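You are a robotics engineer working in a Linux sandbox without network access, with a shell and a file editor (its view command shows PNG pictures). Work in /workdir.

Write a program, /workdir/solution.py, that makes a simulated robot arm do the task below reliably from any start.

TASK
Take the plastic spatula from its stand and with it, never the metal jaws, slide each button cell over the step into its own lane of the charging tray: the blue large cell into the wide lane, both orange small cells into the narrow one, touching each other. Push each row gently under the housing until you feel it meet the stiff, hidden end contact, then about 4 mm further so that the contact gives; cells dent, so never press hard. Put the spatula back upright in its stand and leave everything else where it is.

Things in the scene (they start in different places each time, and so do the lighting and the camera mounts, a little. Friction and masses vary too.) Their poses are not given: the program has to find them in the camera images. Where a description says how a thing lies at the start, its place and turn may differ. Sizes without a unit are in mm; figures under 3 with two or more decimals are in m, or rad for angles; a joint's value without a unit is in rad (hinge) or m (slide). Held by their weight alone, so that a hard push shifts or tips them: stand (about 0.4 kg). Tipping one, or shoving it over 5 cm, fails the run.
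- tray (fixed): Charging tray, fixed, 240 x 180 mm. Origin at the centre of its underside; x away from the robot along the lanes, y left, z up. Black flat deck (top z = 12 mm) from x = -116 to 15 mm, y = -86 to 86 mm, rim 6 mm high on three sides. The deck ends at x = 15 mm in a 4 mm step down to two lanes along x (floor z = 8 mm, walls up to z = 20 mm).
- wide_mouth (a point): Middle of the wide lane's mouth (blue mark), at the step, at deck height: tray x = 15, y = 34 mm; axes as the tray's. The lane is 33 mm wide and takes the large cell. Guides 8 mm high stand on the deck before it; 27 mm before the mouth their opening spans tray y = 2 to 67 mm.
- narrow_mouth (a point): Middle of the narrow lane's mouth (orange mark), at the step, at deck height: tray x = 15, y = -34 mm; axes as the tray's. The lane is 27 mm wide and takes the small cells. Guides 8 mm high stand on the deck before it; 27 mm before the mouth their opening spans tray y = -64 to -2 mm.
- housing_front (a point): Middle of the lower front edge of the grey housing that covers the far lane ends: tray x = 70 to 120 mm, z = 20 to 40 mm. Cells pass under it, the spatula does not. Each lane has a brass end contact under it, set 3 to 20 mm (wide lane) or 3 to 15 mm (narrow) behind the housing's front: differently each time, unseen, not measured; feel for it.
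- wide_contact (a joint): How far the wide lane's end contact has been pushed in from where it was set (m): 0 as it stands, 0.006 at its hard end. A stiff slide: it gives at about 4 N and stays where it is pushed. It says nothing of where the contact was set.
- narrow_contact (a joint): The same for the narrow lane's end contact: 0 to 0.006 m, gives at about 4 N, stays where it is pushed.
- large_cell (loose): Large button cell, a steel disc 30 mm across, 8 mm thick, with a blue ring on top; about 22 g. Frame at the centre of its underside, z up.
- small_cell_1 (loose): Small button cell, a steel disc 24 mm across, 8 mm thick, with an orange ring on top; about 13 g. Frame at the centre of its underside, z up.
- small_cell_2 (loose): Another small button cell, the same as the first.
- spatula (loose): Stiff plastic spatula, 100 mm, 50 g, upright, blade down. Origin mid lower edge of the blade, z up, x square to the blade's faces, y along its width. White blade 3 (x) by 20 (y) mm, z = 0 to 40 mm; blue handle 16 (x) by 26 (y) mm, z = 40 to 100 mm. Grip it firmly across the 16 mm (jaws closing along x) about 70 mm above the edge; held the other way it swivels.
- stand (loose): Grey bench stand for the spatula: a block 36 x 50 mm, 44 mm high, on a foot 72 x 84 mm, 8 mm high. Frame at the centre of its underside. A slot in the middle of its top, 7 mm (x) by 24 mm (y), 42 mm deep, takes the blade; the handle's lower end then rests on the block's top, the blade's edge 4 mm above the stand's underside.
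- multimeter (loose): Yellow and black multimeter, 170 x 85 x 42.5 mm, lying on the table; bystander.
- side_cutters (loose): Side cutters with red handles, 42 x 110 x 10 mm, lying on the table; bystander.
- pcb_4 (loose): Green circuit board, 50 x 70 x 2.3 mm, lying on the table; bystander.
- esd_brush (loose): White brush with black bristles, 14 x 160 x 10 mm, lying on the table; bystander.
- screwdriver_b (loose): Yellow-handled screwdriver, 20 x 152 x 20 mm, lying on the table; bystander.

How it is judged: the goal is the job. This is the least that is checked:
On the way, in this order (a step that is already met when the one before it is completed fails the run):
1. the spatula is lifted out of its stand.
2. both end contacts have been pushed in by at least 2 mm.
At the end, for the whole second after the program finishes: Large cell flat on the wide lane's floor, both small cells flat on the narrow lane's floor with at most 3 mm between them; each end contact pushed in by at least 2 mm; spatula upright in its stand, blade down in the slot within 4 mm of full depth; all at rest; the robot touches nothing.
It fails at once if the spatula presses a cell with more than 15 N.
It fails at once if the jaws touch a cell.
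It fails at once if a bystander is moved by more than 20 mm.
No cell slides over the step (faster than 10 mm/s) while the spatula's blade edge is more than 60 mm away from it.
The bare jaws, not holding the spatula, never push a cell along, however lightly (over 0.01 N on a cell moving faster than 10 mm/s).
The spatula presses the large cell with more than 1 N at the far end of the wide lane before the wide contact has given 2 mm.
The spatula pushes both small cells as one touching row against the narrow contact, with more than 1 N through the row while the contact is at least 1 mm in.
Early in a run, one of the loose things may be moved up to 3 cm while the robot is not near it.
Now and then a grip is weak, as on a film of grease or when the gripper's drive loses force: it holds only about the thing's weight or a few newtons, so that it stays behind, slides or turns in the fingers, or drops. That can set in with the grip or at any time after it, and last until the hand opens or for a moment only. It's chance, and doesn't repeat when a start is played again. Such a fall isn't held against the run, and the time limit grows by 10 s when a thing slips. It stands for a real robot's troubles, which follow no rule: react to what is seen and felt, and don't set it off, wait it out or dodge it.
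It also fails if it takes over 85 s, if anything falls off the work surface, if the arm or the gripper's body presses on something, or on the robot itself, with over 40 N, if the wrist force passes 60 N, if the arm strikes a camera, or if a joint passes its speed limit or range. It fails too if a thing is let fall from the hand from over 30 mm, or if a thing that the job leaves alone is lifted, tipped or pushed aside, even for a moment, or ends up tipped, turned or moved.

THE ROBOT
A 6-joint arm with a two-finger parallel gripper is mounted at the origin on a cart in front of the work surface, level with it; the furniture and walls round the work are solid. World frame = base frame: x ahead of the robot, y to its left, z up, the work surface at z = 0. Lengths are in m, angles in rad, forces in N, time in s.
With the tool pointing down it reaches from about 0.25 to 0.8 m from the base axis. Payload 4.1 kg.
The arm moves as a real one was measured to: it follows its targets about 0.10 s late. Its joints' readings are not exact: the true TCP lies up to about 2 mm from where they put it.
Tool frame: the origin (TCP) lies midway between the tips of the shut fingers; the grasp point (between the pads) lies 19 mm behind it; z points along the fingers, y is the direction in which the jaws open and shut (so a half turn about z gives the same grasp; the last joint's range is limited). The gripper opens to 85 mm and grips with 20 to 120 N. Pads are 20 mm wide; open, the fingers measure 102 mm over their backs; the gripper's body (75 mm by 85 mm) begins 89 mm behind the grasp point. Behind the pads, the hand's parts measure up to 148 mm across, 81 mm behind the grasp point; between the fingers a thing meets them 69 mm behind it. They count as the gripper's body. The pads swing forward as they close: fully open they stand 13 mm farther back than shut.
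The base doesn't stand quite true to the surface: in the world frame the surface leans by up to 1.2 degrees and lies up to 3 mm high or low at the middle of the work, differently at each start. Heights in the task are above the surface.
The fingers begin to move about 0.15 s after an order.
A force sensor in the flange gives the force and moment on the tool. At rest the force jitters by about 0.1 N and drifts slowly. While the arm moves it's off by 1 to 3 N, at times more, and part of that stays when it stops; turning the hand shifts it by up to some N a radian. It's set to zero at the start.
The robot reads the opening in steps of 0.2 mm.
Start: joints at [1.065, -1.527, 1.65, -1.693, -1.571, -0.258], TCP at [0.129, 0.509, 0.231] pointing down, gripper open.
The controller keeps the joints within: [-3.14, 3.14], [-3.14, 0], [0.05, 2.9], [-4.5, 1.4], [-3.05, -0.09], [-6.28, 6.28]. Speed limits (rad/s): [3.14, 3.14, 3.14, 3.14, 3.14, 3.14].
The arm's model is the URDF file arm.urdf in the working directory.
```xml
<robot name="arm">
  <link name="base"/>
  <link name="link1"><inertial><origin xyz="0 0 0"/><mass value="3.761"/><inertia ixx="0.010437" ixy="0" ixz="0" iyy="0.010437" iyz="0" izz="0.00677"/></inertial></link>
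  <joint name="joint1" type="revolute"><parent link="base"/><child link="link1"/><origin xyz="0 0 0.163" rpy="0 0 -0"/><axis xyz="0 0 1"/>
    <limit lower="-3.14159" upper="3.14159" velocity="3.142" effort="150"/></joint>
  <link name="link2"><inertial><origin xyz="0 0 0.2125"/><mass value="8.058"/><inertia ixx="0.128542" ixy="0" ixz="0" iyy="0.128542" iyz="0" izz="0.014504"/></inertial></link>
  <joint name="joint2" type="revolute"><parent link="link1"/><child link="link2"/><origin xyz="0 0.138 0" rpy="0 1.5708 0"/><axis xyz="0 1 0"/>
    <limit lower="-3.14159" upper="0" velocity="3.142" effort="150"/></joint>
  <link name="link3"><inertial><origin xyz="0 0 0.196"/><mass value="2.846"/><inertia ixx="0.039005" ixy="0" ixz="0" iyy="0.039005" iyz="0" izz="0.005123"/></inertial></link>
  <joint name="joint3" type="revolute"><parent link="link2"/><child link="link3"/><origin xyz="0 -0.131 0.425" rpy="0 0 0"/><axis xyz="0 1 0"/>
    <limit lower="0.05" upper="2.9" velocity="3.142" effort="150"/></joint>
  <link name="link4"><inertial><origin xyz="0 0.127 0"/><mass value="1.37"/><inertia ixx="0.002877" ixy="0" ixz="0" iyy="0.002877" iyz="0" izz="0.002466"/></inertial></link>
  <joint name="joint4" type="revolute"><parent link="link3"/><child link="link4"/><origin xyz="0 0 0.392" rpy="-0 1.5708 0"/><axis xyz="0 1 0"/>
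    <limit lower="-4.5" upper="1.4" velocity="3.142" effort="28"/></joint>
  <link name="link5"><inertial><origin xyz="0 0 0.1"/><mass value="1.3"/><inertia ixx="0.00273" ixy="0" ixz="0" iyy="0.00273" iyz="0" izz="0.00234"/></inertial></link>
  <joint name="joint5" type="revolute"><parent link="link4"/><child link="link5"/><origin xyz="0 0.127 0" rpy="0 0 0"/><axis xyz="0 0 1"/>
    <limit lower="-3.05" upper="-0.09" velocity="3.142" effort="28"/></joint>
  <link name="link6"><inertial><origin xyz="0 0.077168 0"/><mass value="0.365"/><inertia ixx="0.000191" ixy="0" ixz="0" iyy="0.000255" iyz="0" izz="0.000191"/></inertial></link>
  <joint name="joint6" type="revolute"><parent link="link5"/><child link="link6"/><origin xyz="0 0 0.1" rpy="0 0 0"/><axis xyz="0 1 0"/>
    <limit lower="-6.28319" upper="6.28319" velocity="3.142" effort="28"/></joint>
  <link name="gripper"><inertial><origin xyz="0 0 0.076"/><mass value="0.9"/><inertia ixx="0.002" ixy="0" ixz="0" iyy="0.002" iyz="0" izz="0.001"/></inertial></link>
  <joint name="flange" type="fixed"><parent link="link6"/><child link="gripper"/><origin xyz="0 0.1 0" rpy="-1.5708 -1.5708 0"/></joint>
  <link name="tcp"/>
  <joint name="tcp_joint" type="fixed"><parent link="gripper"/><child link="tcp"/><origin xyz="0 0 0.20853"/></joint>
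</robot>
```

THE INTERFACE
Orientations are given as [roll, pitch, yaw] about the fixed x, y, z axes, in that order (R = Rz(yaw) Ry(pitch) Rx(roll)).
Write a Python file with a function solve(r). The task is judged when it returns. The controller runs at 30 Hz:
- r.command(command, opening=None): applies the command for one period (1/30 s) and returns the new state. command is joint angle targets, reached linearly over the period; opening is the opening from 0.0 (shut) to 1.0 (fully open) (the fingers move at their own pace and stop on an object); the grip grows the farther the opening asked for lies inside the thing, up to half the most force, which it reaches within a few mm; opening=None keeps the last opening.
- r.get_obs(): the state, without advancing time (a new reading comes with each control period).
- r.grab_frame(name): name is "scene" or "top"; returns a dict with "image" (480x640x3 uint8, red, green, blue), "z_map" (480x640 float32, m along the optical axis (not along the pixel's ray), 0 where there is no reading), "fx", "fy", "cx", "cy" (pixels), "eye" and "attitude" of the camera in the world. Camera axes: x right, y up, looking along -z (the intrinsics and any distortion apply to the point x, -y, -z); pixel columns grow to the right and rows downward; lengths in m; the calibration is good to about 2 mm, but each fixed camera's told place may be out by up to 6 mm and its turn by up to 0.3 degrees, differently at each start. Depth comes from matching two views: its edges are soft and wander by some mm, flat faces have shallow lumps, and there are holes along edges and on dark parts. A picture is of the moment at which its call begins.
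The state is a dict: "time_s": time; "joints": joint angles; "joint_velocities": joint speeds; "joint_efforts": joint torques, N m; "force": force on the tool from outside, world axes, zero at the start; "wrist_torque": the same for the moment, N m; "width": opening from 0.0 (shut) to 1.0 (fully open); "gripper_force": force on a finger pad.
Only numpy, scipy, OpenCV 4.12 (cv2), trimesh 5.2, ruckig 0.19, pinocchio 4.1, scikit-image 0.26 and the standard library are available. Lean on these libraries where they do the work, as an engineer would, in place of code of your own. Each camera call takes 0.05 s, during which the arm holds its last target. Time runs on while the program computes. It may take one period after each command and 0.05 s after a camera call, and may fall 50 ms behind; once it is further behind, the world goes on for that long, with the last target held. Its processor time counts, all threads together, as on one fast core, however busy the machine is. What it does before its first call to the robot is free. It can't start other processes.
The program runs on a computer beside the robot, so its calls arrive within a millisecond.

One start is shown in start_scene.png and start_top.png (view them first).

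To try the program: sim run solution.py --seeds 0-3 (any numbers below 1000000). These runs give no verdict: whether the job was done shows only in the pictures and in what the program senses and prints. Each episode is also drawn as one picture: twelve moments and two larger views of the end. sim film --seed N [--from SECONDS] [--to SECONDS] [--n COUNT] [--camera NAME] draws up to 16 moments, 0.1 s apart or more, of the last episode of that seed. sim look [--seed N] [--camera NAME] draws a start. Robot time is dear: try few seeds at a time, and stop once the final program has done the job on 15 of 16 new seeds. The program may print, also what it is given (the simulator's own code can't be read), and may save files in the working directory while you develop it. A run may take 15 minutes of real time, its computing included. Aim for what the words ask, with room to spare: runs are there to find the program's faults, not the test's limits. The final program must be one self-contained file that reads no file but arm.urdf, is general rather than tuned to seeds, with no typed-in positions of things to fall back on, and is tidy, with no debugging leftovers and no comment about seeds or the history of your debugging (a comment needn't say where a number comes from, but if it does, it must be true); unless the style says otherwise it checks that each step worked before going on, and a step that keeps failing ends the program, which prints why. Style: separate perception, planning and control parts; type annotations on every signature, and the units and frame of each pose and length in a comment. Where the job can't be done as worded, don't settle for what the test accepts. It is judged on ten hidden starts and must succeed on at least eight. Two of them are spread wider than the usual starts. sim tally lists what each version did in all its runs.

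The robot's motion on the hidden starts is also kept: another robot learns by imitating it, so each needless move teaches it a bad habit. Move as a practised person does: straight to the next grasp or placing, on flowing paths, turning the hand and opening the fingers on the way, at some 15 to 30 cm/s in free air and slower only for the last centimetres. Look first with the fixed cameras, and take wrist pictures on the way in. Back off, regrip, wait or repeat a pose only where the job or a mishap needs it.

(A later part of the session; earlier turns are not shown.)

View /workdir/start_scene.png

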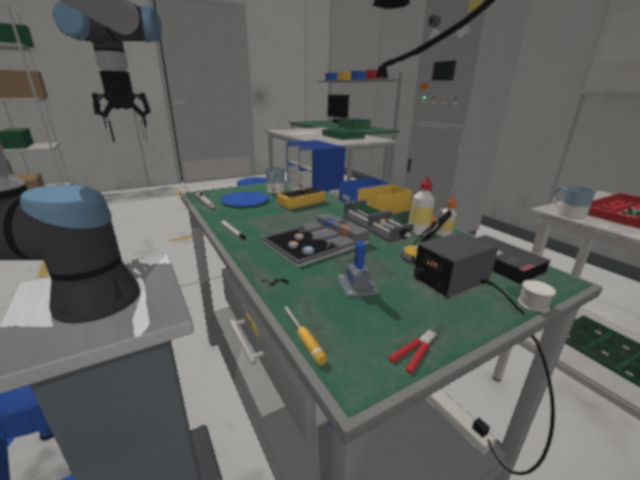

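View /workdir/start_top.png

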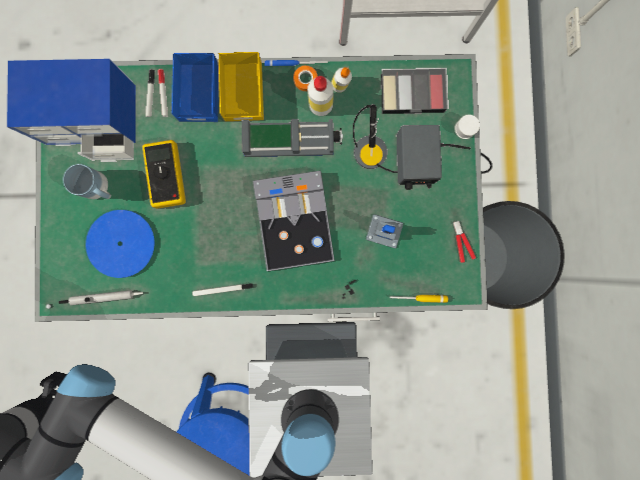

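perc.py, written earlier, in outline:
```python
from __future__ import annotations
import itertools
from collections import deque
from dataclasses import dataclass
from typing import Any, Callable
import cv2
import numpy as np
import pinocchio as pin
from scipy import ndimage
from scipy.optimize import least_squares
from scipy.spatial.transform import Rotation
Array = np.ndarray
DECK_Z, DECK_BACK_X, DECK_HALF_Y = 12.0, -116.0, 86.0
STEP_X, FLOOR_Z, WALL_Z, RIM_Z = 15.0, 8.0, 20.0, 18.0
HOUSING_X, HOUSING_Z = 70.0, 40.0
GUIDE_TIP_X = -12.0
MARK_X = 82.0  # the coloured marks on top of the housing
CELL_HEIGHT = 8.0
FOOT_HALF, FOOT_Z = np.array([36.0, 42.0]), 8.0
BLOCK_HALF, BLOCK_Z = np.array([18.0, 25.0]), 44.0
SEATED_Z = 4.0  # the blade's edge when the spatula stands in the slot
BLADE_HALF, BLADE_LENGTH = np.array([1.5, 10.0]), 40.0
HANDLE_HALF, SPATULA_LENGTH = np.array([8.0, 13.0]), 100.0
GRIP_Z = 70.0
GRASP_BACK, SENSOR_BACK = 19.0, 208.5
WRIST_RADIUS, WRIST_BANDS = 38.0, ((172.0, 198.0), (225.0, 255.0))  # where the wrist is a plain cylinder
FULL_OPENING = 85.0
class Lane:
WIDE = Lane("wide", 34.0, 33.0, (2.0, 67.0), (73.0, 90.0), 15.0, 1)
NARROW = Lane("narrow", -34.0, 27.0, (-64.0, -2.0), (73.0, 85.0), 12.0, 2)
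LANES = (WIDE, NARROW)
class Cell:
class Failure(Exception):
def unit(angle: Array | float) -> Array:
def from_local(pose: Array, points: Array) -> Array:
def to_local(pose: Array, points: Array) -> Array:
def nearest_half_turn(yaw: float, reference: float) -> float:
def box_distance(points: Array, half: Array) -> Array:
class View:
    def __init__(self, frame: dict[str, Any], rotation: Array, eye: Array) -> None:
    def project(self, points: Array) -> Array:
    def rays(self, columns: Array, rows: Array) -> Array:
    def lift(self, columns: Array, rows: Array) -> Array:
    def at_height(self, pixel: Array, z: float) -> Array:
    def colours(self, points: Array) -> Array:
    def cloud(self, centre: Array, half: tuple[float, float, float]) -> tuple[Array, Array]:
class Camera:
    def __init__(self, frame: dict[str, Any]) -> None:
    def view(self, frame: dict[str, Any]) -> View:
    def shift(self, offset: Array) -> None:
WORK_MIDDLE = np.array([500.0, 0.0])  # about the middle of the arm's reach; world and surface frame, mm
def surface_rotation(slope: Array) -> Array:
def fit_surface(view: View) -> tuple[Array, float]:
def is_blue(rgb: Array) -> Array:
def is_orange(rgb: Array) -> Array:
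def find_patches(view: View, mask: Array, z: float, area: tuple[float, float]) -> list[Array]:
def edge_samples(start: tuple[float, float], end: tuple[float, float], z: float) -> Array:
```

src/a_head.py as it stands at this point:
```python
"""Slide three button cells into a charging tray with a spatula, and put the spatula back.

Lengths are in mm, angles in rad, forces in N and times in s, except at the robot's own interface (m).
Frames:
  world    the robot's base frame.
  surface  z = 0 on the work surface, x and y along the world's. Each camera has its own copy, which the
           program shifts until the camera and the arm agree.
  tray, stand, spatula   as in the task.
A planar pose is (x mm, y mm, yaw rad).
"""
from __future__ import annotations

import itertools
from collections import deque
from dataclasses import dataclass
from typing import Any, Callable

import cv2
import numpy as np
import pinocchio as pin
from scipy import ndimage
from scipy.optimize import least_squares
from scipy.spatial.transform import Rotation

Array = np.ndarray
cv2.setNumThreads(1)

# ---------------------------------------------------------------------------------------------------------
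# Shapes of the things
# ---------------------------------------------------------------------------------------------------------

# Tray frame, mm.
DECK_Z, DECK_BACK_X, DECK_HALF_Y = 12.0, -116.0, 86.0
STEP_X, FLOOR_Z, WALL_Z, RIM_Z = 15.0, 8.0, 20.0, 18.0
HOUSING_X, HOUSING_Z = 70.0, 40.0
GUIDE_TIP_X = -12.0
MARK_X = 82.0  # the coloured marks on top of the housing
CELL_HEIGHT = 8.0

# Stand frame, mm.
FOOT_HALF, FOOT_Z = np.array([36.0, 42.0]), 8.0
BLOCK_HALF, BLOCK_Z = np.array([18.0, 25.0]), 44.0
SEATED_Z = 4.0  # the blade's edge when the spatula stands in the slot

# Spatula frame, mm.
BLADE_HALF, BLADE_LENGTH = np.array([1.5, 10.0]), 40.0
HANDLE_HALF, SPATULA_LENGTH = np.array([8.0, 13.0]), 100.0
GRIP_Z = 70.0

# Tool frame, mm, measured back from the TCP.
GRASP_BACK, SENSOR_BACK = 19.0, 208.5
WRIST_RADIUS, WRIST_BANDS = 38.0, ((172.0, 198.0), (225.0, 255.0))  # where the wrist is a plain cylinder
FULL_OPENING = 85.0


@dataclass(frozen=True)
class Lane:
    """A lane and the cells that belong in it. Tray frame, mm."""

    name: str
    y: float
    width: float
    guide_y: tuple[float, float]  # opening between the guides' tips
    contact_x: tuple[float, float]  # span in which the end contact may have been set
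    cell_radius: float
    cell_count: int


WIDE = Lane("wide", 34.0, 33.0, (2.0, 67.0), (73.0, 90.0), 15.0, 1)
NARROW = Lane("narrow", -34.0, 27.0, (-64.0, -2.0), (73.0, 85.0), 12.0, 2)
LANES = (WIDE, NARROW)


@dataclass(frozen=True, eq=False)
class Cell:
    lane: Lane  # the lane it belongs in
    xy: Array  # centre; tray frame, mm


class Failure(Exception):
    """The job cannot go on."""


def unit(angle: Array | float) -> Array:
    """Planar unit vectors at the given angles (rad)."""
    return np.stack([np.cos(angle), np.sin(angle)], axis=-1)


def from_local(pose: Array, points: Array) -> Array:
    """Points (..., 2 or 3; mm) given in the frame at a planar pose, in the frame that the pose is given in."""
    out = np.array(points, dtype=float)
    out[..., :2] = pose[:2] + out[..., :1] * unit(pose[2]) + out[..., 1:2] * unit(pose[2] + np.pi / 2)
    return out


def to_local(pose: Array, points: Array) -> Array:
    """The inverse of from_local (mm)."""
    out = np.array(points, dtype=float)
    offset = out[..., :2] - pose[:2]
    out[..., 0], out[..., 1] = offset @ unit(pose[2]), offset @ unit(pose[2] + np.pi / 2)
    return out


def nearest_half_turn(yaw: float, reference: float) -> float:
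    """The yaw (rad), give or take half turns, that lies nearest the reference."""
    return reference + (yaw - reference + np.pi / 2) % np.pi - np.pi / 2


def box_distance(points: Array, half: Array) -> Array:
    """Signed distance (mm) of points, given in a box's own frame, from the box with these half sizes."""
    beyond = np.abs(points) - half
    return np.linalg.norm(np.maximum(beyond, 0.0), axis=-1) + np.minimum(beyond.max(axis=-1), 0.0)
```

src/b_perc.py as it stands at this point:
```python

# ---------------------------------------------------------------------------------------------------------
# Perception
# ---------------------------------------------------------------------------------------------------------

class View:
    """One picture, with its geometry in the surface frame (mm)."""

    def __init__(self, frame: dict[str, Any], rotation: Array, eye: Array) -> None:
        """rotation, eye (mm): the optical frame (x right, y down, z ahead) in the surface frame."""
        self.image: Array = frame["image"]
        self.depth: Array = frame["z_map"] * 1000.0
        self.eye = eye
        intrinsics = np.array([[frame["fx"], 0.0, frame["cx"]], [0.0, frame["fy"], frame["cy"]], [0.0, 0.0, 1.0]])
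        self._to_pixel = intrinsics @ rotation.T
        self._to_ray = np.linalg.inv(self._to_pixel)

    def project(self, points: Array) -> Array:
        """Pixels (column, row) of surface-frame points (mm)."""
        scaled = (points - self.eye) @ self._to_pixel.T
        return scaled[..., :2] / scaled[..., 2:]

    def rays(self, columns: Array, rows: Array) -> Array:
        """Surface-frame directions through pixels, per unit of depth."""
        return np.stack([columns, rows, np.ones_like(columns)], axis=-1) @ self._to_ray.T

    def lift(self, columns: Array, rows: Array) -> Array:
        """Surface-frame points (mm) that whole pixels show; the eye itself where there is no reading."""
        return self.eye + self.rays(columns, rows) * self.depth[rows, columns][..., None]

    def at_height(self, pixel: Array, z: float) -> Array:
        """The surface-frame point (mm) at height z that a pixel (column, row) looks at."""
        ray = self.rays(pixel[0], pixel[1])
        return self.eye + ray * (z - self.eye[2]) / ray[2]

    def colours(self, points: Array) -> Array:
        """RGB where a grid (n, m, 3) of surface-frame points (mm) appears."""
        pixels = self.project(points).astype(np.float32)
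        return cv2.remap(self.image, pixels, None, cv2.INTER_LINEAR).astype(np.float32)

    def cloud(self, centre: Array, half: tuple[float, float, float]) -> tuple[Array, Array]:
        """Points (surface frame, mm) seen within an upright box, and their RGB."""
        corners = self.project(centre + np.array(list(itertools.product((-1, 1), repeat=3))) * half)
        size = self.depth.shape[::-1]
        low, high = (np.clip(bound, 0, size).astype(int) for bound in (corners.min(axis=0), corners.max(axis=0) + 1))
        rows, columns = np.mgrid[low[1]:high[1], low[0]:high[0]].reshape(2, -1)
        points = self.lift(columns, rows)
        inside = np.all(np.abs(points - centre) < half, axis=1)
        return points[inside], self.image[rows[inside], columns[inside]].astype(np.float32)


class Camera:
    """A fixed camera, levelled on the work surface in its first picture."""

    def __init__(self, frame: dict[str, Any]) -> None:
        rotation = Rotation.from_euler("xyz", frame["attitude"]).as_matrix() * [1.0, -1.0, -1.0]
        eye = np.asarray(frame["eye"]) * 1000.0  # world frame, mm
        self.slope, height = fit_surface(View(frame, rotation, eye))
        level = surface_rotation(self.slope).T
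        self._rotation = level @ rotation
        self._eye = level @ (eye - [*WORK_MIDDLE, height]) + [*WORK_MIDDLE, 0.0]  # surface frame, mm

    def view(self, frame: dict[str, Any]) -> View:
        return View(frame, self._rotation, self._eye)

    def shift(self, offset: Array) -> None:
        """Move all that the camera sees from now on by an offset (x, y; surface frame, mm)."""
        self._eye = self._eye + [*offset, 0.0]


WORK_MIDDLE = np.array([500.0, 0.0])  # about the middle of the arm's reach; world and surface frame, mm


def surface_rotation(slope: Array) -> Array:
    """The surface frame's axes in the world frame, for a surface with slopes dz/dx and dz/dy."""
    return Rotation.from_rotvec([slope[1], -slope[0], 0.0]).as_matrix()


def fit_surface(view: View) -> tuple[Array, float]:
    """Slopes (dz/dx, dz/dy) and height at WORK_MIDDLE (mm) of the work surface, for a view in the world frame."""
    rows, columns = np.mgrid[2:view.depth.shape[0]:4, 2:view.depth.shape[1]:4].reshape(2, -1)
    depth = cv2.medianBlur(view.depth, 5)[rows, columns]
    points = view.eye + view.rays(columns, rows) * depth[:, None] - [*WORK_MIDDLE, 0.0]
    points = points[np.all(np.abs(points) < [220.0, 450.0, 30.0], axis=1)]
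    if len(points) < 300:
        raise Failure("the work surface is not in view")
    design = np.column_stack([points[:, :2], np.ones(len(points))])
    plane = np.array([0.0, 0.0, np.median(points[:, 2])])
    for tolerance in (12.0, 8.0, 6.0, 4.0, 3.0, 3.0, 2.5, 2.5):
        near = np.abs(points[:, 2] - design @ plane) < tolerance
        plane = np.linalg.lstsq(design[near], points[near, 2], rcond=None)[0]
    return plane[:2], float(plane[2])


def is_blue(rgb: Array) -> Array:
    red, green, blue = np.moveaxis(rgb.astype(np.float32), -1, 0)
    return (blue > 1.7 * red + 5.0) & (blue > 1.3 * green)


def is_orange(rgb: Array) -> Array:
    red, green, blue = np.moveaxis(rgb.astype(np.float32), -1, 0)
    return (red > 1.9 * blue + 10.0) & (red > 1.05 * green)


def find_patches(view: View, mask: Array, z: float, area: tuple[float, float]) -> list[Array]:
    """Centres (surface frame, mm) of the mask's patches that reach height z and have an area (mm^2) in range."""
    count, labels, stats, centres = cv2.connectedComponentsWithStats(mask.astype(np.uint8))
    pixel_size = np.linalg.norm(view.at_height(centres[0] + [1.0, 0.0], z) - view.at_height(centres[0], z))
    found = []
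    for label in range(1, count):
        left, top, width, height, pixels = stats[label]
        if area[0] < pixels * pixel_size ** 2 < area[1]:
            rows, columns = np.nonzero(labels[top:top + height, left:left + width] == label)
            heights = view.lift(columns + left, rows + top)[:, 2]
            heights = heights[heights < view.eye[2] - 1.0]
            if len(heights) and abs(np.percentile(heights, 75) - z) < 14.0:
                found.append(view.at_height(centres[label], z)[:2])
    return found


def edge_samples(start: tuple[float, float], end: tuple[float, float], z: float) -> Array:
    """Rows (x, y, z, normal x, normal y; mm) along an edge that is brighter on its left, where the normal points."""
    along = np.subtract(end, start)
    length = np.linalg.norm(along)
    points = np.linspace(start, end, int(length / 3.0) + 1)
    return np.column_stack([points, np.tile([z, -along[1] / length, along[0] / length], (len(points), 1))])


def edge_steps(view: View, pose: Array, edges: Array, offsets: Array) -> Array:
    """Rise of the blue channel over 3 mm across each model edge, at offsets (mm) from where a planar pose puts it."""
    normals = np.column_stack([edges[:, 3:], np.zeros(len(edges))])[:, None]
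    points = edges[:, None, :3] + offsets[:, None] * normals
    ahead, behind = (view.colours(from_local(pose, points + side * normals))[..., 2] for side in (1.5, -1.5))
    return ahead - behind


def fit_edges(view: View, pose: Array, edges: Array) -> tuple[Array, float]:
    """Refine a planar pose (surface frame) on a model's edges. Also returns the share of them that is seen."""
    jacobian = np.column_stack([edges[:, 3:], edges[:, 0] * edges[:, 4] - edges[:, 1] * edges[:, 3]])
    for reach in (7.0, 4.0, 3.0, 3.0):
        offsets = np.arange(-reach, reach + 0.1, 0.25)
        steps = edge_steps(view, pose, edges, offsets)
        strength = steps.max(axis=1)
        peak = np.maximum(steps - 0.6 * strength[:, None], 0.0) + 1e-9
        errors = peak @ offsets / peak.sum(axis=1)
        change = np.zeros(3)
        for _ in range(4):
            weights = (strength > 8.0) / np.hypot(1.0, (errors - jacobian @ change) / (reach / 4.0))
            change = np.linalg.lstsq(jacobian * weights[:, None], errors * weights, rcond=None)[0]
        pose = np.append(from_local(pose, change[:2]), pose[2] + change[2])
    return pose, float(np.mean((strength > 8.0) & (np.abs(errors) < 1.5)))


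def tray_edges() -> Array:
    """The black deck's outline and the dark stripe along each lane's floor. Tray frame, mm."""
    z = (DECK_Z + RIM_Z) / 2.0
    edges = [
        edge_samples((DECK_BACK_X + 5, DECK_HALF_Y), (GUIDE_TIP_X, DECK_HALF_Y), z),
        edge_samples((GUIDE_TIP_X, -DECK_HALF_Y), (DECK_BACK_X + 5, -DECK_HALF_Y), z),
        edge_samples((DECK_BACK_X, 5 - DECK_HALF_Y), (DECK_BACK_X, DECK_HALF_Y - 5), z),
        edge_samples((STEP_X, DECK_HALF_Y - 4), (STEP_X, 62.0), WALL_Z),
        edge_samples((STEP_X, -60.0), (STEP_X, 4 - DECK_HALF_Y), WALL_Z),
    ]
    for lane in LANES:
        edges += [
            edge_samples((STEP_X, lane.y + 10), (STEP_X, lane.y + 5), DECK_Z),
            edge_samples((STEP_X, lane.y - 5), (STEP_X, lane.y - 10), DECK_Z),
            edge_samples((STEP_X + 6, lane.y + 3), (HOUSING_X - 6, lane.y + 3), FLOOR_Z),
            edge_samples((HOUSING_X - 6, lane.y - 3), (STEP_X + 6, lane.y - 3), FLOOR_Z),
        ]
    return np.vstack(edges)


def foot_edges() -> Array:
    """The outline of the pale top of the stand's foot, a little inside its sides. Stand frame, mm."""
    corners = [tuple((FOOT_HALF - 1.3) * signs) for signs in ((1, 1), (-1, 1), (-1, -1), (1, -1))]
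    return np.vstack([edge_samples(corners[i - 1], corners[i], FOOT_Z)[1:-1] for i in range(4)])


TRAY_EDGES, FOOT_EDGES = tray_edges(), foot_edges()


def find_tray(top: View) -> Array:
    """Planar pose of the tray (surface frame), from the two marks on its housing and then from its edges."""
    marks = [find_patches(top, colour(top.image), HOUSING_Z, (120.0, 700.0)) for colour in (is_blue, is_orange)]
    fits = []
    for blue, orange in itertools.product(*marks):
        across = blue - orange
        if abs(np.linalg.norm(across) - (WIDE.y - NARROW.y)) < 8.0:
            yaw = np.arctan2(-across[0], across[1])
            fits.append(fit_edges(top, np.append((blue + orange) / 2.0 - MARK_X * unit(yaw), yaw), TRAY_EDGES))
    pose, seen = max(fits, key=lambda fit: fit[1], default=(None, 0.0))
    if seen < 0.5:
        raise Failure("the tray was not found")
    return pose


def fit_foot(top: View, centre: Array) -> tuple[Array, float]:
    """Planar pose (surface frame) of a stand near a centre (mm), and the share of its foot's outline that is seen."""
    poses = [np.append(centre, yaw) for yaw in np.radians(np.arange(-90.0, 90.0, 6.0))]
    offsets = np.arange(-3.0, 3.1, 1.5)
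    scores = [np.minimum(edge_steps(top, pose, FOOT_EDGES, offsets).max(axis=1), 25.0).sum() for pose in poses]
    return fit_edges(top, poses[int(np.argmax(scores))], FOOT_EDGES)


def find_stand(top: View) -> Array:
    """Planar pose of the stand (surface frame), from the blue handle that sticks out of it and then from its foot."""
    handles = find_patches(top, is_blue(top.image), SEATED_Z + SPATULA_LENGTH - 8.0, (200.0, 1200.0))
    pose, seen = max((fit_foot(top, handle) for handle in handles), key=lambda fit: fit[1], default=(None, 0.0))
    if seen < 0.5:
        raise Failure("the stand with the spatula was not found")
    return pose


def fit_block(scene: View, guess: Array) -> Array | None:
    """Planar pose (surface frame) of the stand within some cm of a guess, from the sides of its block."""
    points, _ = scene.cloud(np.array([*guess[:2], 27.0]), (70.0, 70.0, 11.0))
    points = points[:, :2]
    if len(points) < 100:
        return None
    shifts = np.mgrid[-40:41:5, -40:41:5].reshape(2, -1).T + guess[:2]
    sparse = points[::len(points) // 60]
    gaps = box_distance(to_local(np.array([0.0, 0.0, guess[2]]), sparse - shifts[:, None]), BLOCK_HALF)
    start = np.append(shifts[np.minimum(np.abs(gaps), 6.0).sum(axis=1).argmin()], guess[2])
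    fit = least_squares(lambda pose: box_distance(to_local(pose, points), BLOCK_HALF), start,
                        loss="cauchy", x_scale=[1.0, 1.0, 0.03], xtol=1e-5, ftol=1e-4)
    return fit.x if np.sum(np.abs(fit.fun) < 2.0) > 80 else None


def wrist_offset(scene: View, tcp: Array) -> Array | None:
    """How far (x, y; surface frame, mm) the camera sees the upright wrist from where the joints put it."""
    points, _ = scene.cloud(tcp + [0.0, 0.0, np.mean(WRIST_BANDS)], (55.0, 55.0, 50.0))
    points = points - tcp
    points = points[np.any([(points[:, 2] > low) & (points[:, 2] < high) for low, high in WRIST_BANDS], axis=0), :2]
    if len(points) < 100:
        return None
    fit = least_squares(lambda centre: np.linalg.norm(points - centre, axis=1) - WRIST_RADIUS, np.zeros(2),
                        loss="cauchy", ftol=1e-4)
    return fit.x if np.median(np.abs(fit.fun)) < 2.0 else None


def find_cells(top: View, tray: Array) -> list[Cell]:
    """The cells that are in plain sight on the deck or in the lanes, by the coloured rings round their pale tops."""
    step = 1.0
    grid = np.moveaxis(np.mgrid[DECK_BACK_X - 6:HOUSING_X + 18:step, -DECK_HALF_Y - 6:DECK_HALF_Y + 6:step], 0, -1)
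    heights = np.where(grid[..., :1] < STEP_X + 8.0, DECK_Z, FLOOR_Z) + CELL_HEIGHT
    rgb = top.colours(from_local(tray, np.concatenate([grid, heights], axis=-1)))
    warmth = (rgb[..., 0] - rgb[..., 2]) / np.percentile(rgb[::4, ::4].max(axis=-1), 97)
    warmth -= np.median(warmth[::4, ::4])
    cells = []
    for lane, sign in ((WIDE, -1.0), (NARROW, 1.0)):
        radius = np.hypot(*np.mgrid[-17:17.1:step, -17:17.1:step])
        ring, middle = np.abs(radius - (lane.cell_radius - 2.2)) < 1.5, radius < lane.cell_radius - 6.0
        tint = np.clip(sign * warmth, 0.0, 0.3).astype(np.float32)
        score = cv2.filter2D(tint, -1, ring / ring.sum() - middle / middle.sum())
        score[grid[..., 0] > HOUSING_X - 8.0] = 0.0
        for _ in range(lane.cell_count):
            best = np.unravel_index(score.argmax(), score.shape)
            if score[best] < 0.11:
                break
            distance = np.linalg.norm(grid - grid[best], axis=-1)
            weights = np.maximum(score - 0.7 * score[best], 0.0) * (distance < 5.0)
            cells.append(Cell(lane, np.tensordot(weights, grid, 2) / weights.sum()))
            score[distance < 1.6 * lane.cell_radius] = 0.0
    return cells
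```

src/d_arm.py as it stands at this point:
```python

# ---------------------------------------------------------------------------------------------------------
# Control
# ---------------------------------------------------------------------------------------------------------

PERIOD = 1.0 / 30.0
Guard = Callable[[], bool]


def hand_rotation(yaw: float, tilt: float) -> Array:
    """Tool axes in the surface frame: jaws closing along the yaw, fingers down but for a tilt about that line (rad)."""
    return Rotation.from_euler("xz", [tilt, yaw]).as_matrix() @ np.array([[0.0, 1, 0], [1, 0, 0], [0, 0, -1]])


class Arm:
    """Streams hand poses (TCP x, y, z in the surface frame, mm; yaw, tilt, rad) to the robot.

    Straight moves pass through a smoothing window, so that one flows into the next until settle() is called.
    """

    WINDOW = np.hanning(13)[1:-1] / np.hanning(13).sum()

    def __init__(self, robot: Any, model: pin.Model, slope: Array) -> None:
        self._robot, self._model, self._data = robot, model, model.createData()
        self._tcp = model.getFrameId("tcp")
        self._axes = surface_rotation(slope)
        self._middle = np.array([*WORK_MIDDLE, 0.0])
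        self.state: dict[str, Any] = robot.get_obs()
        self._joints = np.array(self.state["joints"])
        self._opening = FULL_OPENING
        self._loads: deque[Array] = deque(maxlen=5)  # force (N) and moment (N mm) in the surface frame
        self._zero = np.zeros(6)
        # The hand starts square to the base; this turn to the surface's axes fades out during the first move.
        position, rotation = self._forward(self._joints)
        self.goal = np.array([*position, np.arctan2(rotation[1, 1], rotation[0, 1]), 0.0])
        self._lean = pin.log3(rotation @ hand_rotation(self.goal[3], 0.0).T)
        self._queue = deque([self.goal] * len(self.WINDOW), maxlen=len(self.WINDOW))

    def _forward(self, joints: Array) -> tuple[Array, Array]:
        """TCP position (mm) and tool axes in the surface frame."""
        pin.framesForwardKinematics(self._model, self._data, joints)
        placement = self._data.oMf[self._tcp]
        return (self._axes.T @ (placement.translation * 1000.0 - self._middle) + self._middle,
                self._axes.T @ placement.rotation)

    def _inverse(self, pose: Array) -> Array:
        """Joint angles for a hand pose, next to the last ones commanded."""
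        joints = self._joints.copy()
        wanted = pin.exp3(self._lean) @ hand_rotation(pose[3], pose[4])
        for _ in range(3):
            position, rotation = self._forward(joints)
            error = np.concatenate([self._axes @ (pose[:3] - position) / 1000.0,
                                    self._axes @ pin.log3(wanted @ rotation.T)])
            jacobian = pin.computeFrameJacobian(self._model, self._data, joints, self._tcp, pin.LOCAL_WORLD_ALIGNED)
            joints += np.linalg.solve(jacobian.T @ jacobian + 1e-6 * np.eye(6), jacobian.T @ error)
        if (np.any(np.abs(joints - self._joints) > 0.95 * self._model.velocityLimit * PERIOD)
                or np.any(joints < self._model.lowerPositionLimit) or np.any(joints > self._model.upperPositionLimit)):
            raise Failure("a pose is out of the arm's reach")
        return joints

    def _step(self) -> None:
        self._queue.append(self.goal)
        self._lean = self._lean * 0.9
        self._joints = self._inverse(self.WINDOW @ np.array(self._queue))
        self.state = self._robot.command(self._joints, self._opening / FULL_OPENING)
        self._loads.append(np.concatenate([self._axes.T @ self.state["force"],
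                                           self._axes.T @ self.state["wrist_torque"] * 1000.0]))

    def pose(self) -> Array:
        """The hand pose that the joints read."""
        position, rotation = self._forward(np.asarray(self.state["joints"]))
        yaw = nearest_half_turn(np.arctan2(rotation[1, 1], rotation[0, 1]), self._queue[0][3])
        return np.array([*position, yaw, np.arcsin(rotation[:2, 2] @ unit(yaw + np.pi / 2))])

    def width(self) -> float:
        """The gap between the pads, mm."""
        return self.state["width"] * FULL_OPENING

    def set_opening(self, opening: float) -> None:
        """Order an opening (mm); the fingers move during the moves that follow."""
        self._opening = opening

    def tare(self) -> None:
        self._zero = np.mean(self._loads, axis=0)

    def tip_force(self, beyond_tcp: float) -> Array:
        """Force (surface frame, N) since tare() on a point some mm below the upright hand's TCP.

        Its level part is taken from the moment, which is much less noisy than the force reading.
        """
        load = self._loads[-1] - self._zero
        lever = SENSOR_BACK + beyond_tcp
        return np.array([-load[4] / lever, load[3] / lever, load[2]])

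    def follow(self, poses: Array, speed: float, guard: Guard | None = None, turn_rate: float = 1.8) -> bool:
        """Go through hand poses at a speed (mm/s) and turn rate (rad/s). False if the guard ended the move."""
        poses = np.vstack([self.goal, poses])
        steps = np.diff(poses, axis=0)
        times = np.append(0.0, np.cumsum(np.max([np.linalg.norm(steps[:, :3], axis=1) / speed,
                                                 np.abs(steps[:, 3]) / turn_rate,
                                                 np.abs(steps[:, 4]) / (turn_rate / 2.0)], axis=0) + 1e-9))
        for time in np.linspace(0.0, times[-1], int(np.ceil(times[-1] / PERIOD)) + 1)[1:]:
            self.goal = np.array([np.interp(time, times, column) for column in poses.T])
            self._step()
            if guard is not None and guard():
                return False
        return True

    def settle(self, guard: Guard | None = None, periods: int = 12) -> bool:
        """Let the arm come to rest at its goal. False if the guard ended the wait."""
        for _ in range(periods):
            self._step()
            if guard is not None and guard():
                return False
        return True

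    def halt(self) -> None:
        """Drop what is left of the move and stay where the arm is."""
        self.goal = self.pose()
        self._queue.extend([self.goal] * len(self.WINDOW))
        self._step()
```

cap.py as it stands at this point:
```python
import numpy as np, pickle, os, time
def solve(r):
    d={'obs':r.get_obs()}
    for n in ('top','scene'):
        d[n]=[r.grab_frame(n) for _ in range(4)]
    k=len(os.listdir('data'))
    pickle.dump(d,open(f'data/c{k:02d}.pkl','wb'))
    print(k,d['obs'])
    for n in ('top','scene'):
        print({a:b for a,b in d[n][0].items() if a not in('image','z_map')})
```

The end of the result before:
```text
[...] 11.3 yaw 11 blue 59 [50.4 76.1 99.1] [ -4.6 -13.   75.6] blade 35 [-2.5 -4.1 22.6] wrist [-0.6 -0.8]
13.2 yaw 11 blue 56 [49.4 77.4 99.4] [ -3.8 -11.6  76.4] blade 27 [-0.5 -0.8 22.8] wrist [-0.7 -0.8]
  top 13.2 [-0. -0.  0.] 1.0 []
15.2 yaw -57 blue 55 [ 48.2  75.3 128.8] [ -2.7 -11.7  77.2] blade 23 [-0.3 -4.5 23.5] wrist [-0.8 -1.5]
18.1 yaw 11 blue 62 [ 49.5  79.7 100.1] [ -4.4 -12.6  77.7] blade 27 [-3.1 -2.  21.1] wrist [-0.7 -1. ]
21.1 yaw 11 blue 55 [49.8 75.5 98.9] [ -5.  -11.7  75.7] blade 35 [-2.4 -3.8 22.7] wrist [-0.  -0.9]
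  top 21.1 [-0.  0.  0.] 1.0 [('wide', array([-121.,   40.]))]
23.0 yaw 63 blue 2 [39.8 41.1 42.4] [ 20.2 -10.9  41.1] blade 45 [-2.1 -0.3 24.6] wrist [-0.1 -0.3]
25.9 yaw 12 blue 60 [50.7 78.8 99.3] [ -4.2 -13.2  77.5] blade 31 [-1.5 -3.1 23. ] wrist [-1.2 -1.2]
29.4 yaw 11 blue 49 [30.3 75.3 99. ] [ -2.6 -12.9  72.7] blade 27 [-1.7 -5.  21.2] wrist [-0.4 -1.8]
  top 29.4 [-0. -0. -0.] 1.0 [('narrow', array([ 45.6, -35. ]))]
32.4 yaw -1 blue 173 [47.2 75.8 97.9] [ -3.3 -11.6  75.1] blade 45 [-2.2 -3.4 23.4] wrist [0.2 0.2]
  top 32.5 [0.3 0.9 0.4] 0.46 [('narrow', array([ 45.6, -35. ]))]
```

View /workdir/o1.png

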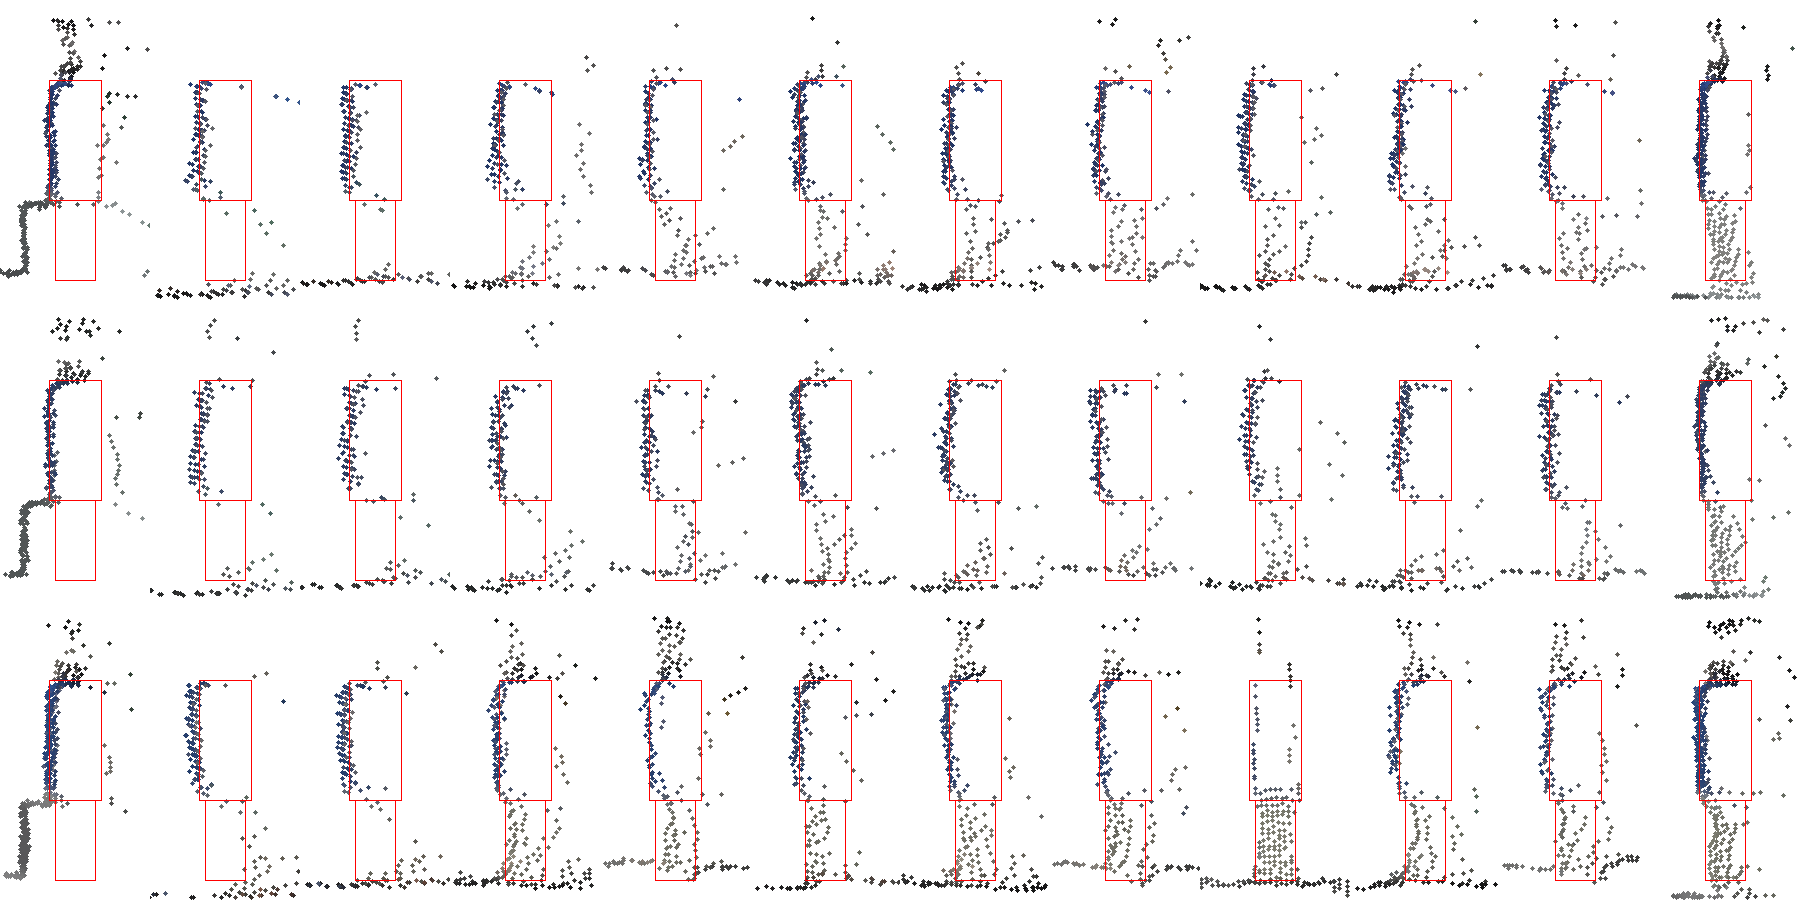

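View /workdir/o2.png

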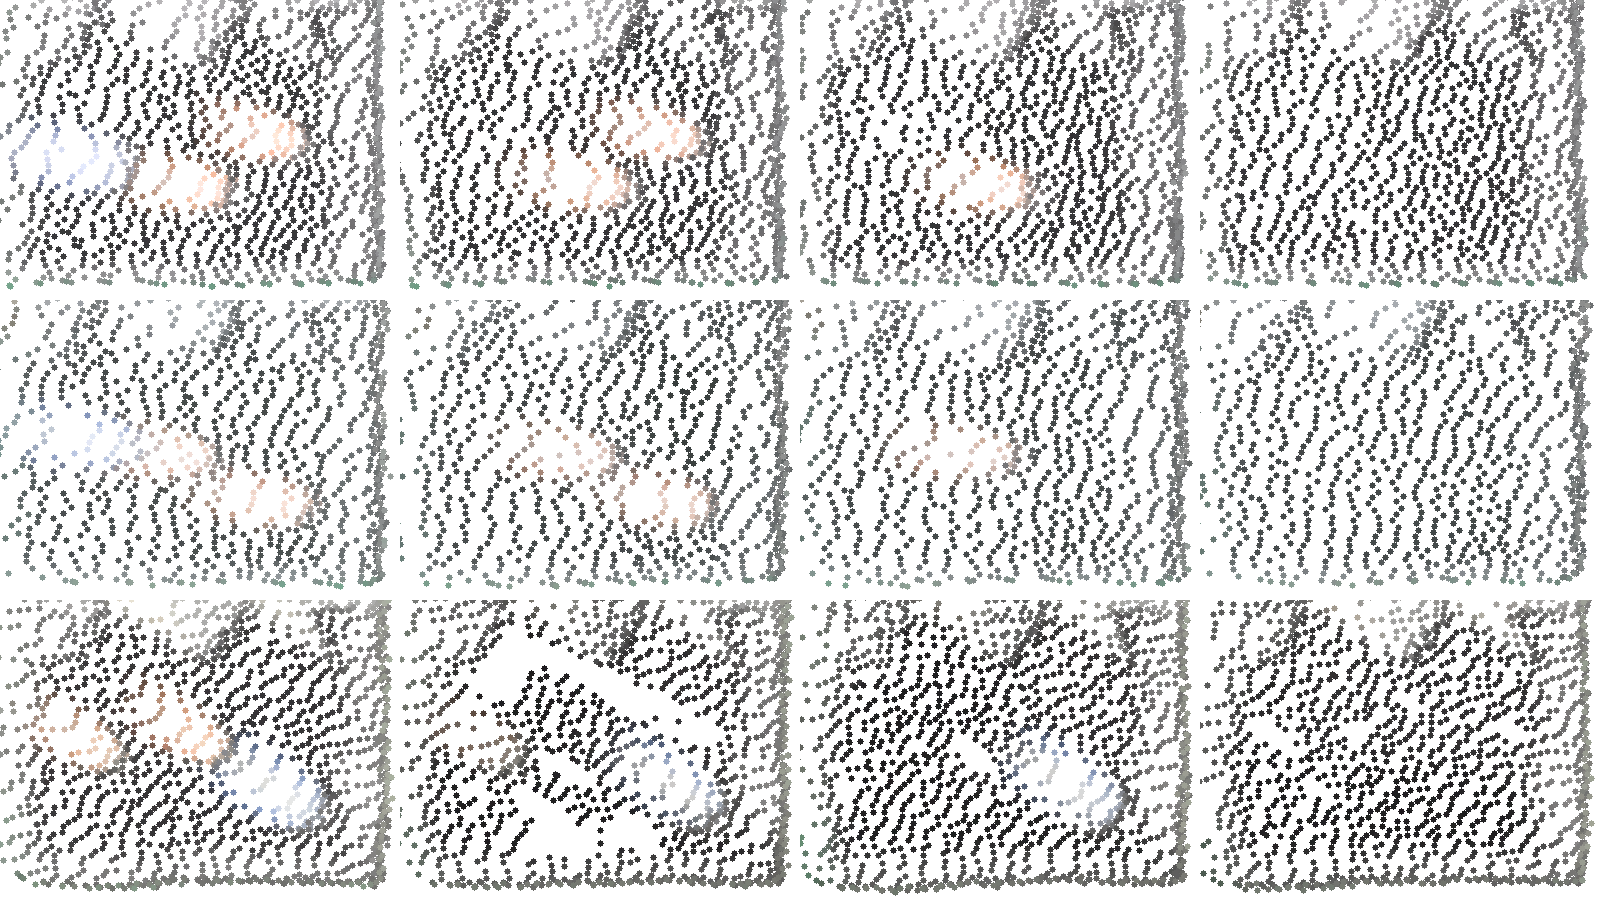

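```bash
cd /workdir; sed -i 's/GRASP_BACK, SENSOR_BACK = 19.0, 208.5/GRASP_BACK, SENSOR_BACK = 19.0, 308.5/' src/a_head.py
python - <<'E'
p='src/a_head.py';s=open(p).read()
s=s.replace('''class Failure(''','''@dataclass(frozen=True)
class Hold:
    """How the spatula sits in the hand. Hand frame: origin at the TCP, x through the jaws, z up the fingers."""

    side: float = 0.0  # y of the blade's edge, mm
    drop: float = GRIP_Z - GRASP_BACK  # -z of the blade's edge, mm
    swivel: float = 0.0  # turn about x, rad


class Failure(''')
s=s.replace('''def nearest_half_turn''','''def hand_axes(yaw: float, tilt: float) -> Array:
    """Axes of the hand frame in the surface frame: jaws closing along the yaw, tilted about that line (rad)."""
    return Rotation.from_euler("xz", [tilt, yaw]).as_matrix()


def nearest_half_turn''')
s=s.replace("A planar pose is (x mm, y mm, yaw rad).","A planar pose is (x mm, y mm, yaw rad). A hand pose is (TCP x, y, z mm, yaw rad, tilt rad) in the surface frame.")
open(p,'w').write(s)
p='src/b_perc.py';s=open(p).read()
a=s.index("def find_cells")
s=s[:a]+'''DECK_GRID = np.moveaxis(np.mgrid[DECK_BACK_X - 4:STEP_X + 20, -DECK_HALF_Y - 4:DECK_HALF_Y + 5], 0, -1)  # tray frame, mm


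def deck_tints(view: View, tray: Array) -> dict[Lane, Array]:
    """How strongly each lane's colour shows at each point of DECK_GRID, at the height of the cells' tops."""
    heights = np.full((*DECK_GRID.shape[:2], 1), DECK_Z + CELL_HEIGHT)
    rgb = view.colours(from_local(tray, np.concatenate([DECK_GRID, heights], axis=-1)))
    warmth = (rgb[..., 0] - rgb[..., 2]) / (rgb[..., 0] + rgb[..., 2] + 40.0)
    warmth -= np.median(warmth[::4, ::4])
    return {WIDE: np.maximum(-warmth, 0.0), NARROW: np.maximum(warmth, 0.0)}


def find_cells(top: View, tray: Array) -> list[Cell]:
    """The cells on the deck, by the coloured rings round their pale tops."""
    x, y = np.moveaxis(DECK_GRID, -1, 0)
    radius = np.hypot(*np.mgrid[-17:18, -17:18])
    cells = []
    for lane, tint in deck_tints(top, tray).items():
        ring, middle = np.abs(radius - (lane.cell_radius - 2.2)) < 1.5, radius < lane.cell_radius - 6.0
        score = cv2.filter2D(np.minimum(tint, 0.25), -1, ring / ring.sum() - middle / middle.sum())
        inset = lane.cell_radius - 4.0
        score[(x < DECK_BACK_X + inset) | (x > STEP_X + 2.0) | (np.abs(y) > DECK_HALF_Y - inset)] = 0.0
        for _ in range(lane.cell_count):
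            best = np.unravel_index(score.argmax(), score.shape)
            DBG.append(round(float(score[best]),3))
            if score[best] < 0.07:
                break
            distance = np.linalg.norm(DECK_GRID - DECK_GRID[best], axis=-1)
            weights = np.maximum(score - 0.7 * score[best], 0.0) * (distance < 5.0)
            cells.append(Cell(lane, np.tensordot(weights, DECK_GRID, 2) / weights.sum()))
            score[distance < 1.6 * lane.cell_radius] = 0.0
    return cells


def deck_shows(scene: View, tray: Array, cells: list[Cell]) -> bool:
    """Whether the open deck shows these cells and no others. The slanting view smears them along the line of sight."""
    x, y = np.moveaxis(DECK_GRID, -1, 0)
    open_deck = (x > DECK_BACK_X + 8.0) & (x < GUIDE_TIP_X - 4.0) & (np.abs(y) < DECK_HALF_Y - 16.0)
    sight = to_local(tray, scene.eye[:2])
    for lane, tint in deck_tints(scene, tray).items():
        stray = (tint > 0.05) & open_deck
        for cell in cells:
            offsets = to_local(np.append(cell.xy, np.arctan2(*(sight - cell.xy)[::-1])), DECK_GRID)
            spread = np.linalg.norm(offsets / (cell.lane.cell_radius + np.array([18.0, 6.0])), axis=-1)
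            if cell.lane is lane: DBG.append(('c',round(float(tint[spread < 0.6].mean()),3)))
            if cell.lane is lane and tint[spread < 0.6].mean() < 0.02:
                return False
            stray &= spread > 1.0
        DBG.append(('s',int(stray.sum())))
        if stray.sum() > 120:
            return False
    return True


def measure_hold(scene: View, hand: Array) -> Hold | None:
    """The spatula in the hand (a hand pose), from the side of its handle; None where the fingers hide that."""
    axes = hand_axes(hand[3], hand[4])
    sight = (scene.eye - hand[:3]) @ axes
    points, rgb = scene.cloud(hand[:3] + [0.0, 0.0, 10.0], (50.0, 50.0, 62.0))
    points = (points[is_blue(rgb) & (points[:, 2] > BLOCK_Z + 2.0)] - hand[:3]) @ axes
    points = points[np.abs(points[:, 0]) < HANDLE_HALF[0] + 3.0, 1:]
    if abs(sight[1]) < 0.35 * abs(sight[0]) or len(points) < 15:
        return None
    face = points
    for _ in range(2):
        line = cv2.fitLine(face.astype(np.float32), cv2.DIST_WELSCH, 3.0, 0.01, 0.01).ravel().astype(float)
        up = line[:2] * np.sign(line[1])
        left = np.array([up[1], -up[0]])
        face = points[np.abs((points - line[2:]) @ left) < 4.0]
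        if len(face) < 12:
            return None
        top = np.sort(face @ up)[-2]
        face = face[face @ up < top - 6.0]
        if len(face) < 8:
            return None
    swivel = float(np.arctan2(-up[0], up[1]))
    edge = (np.mean(face @ left) - np.sign(sight[1]) * HANDLE_HALF[1]) * left + (top + 3.0 - SPATULA_LENGTH) * up
    return Hold(float(edge[0]), float(-edge[1]), swivel)

DBG=[]
'''
open(p,'w').write(s)
p='src/d_arm.py';s=open(p).read()
s=s.replace('''    """Tool axes in the surface frame: jaws closing along the yaw, fingers down but for a tilt about that line (rad)."""
    return Rotation.from_euler("xz", [tilt, yaw]).as_matrix() @ np.array([[0.0, 1, 0], [1, 0, 0], [0, 0, -1]])''','''    """The robot's own tool axes in the surface frame, for a hand pose's yaw and tilt (rad)."""
    return hand_axes(yaw, tilt)[:, [1, 0, 2]] * [1.0, 1.0, -1.0]''').replace("hand_rotation","tool_axes")
open(p,'w').write(s)
E
cat src/a_head.py src/b_perc.py src/c_plan.py src/d_arm.py > perc.py
cat > v.py <<'E'
import numpy as np, pickle, cv2,glob,time
from perc import *
np.set_printoptions(precision=1,suppress=True,linewidth=200)
for k in range(8):
    d=pickle.load(open(f'data/c{k:02d}.pkl','rb'));ct=Camera(d['top'][0]);cs=Camera(d['scene'][0]);T=ct.view(d['top'][0]);tr=find_tray(T);st=find_stand(T)
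    cs.shift(st[:2]-fit_block(cs.view(d['scene'][0]),st)[:2]);DBG.clear();c=find_cells(T,tr);S=cs.view(d['scene'][0]);print(round(fit_edges(T,st,FOOT_EDGES)[1],2),deck_shows(S,tr,c),DBG);DBG.clear();print('    ',[deck_shows(S,tr,c[:i]+c[i+1:]) for i in range(3)],[x[1] for x in DBG if x[0]=='s'])
for fn in sorted(glob.glob('d2/n*')):
    log,fr,info=pickle.load(open(fn,'rb'));cs=Camera.__new__(Camera);cs.__dict__=info['cs'];ct=Camera.__new__(Camera);ct.__dict__=info['ct'];tray=info['tray']
    for n,t,p,f,_ in fr[3:-1]:
        if n=='top':
            DBG.clear();c=find_cells(ct.view(f),tray);print('  top',len(c),DBG)
            if t<5: plan=plan_pushes(c);i=0
            continue
        S=cs.view(f);t0=time.time();h=measure_hold(S,p);ex=''
        if to_local(tray,p[:2])[0]>20 and to_local(tray,p[:2])[1]>-60:
            i+=1;DBG.clear();ex=(deck_shows(S,tray,[q.cell for q in plan[i:]]),list(DBG))
        print(round(t,1),round(np.degrees(p[3])),h and np.array([h.side,h.drop,np.degrees(h.swivel),h.side-70*np.sin(h.swivel)]),ex,round(time.time()-t0,3))
E
python v.py
```

```text
0.99 True [0.154, 0.217, 0.212, ('c', 0.037), ('s', 0), ('c', 0.105), ('c', 0.115), ('s', 54)]
     [False, False, False] [578, 0, 1285, 0, 1419]
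1.0 True [0.214, 0.214, 0.212, ('c', 0.053), ('s', 0), ('c', 0.133), ('c', 0.106), ('s', 28)]
     [False, False, False] [961, 0, 1282, 0, 1170]
0.99 True [0.183, 0.223, 0.222, ('c', 0.043), ('s', 0), ('c', 0.082), ('c', 0.107), ('s', 6)]
     [False, False, False] [650, 0, 1085, 0, 1313]
0.97 True [0.201, 0.22, 0.217, ('c', 0.057), ('s', 1), ('c', 0.115), ('c', 0.125), ('s', 57)]
     [False, False, False] [824, 1, 1334, 1, 1389]
1.0 True [0.195, 0.21, 0.201, ('c', 0.047), ('s', 69), ('c', 0.085), ('c', 0.096), ('s', 119)]
     [False, False, False] [711, 69, 1232, 69, 1275]
0.99 True [0.199, 0.202, 0.192, ('c', 0.057), ('s', 33), ('c', 0.086), ('c', 0.102), ('s', 113)]
     [False, False, False] [1205, 33, 1215, 33, 1220]
0.99 True [0.177, 0.192, 0.185, ('c', 0.036), ('s', 0), ('c', 0.086), ('c', 0.104), ('s', 69)]
     [False, False, False] [590, 0, 1177, 0, 1164]
1.0 True [0.21, 0.205, 0.203, ('c', 0.052), ('s', 0), ('c', 0.111), ('c', 0.125), ('s', 0)]
     [False, False, False] [855, 0, 1243, 0, 1179]
  top 3 [0.201, 0.22, 0.217]
4.7 18 [ 2.6 50.7  1.3  1. ]  0.002
7.6 -23 [-6.2 50.4 -4.6 -0.6]  0.001
9.4 -23 [-2.6 51.8 -1.3 -1.1]  0.001
11.2 -11 [-5.6 51.5 -3.8 -1. ]  0.001
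14.9 -11 [-6.3 50.2 -4.4 -1. ] (False, [('c', 0.006)]) 0.005
  top 1 [0.052, 0.221, 0.053]
16.9 1 [-0.4 49.9 -0.5  0.2]  0.001
18.4 -10 [-4.7 52.4 -3.4 -0.6]  0.001
20.4 -11 [-3.6 50.  -2.6 -0.5] (False, [('c', 0.003)]) 0.003
  top 0 [0.052, 0.004]
22.4 -35 [-5.4 50.8 -2.7 -2.1]  0.002
24.4 -11 [-5.5 49.4 -4.  -0.6]  0.001
27.8 -11 [-3.7 51.5 -2.2 -1.1] (True, [('s', 0), ('s', 0)]) 0.004
  top 0 [0.053, 0.009]
30.2 18 [ 0.5 49.9 -0.4  1. ]  0.002
  top 0 [0.002, 0.042]
  top 3 [0.182, 0.223, 0.22]
4.6 8 [ 1.2 51.7  0.8  0.2]  0.001
7.6 -29 [-7.4 53.  -5.4 -0.7]  0.001
9.4 -29 [-5.9 53.1 -4.  -1. ]  0.001
10.8 -13 [-1.8 54.2 -0.7 -0.9]  0.001
15.1 -13 [-2.2 55.9 -0.8 -1.2] (True, [('s', 0), ('c', 0.096), ('c', 0.108), ('s', 10)]) 0.004
  top 2 [0.052, 0.223, 0.188]
17.4 -1 [ 3.8 50.3  3.2 -0.1]  0.001
19.4 -13 [-4.7 50.6 -2.9 -1.1]  0.001
21.5 -13 [ 0.6 52.7  1.5 -1.2] (False, [('s', 0), ('c', 0.002)]) 0.004
  top 0 [0.054, 0.036]
23.4 -49 [ 0.3 48.4  0.5 -0.3]  0.002
25.4 -13 [-3.8 51.7 -3.1 -0. ]  0.001
28.9 -13 [-0.5 55.1 -0.1 -0.4] (True, [('s', 0), ('s', 0)]) 0.003
  top 0 [0.053, 0.035]
31.4 8 [ 3.6 50.7  2.   1.2]  0.001
  top 0 [0.009, 0.034]
  top 3 [0.215, 0.213, 0.212]
4.8 -1 [-0.4 51.3 -0.6  0.3]  0.002
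7.6 -25 [ 1.2 49.9  3.3 -2.9]  0.001
9.4 -25 [ 0.6 50.9  2.7 -2.8]  0.002
11.3 11 [-0.8 50.3  0.  -0.8]  0.001
13.2 11 [ 6.3 54.3  4.7  0.5] (True, [('c', 0.047), ('s', 0), ('c', 0.07), ('s', 0)]) 0.005
  top 0 [0.052, 0.026]
15.2 -57 [-3.4 53.  -2.3 -0.7]  0.001
18.1 11 [ 3.1 49.   3.1 -0.6]  0.001
21.1 11 [ 5.  51.9  3.3  1. ] (False, [('s', 719)]) 0.004
  top 0 [0.052, 0.03]
23.0 63 None  0.001
25.9 12 [-9.1 51.2 -5.9 -2. ]  0.001
29.4 11 [ 0.3 52.3  1.7 -1.7] (True, [('s', 0), ('s', 0)]) 0.003
  top 0 [0.048, 0.039]
32.4 -1 [ 2.  50.9  1.3  0.4]  0.002
  top 0 [0.003, 0.038]
```

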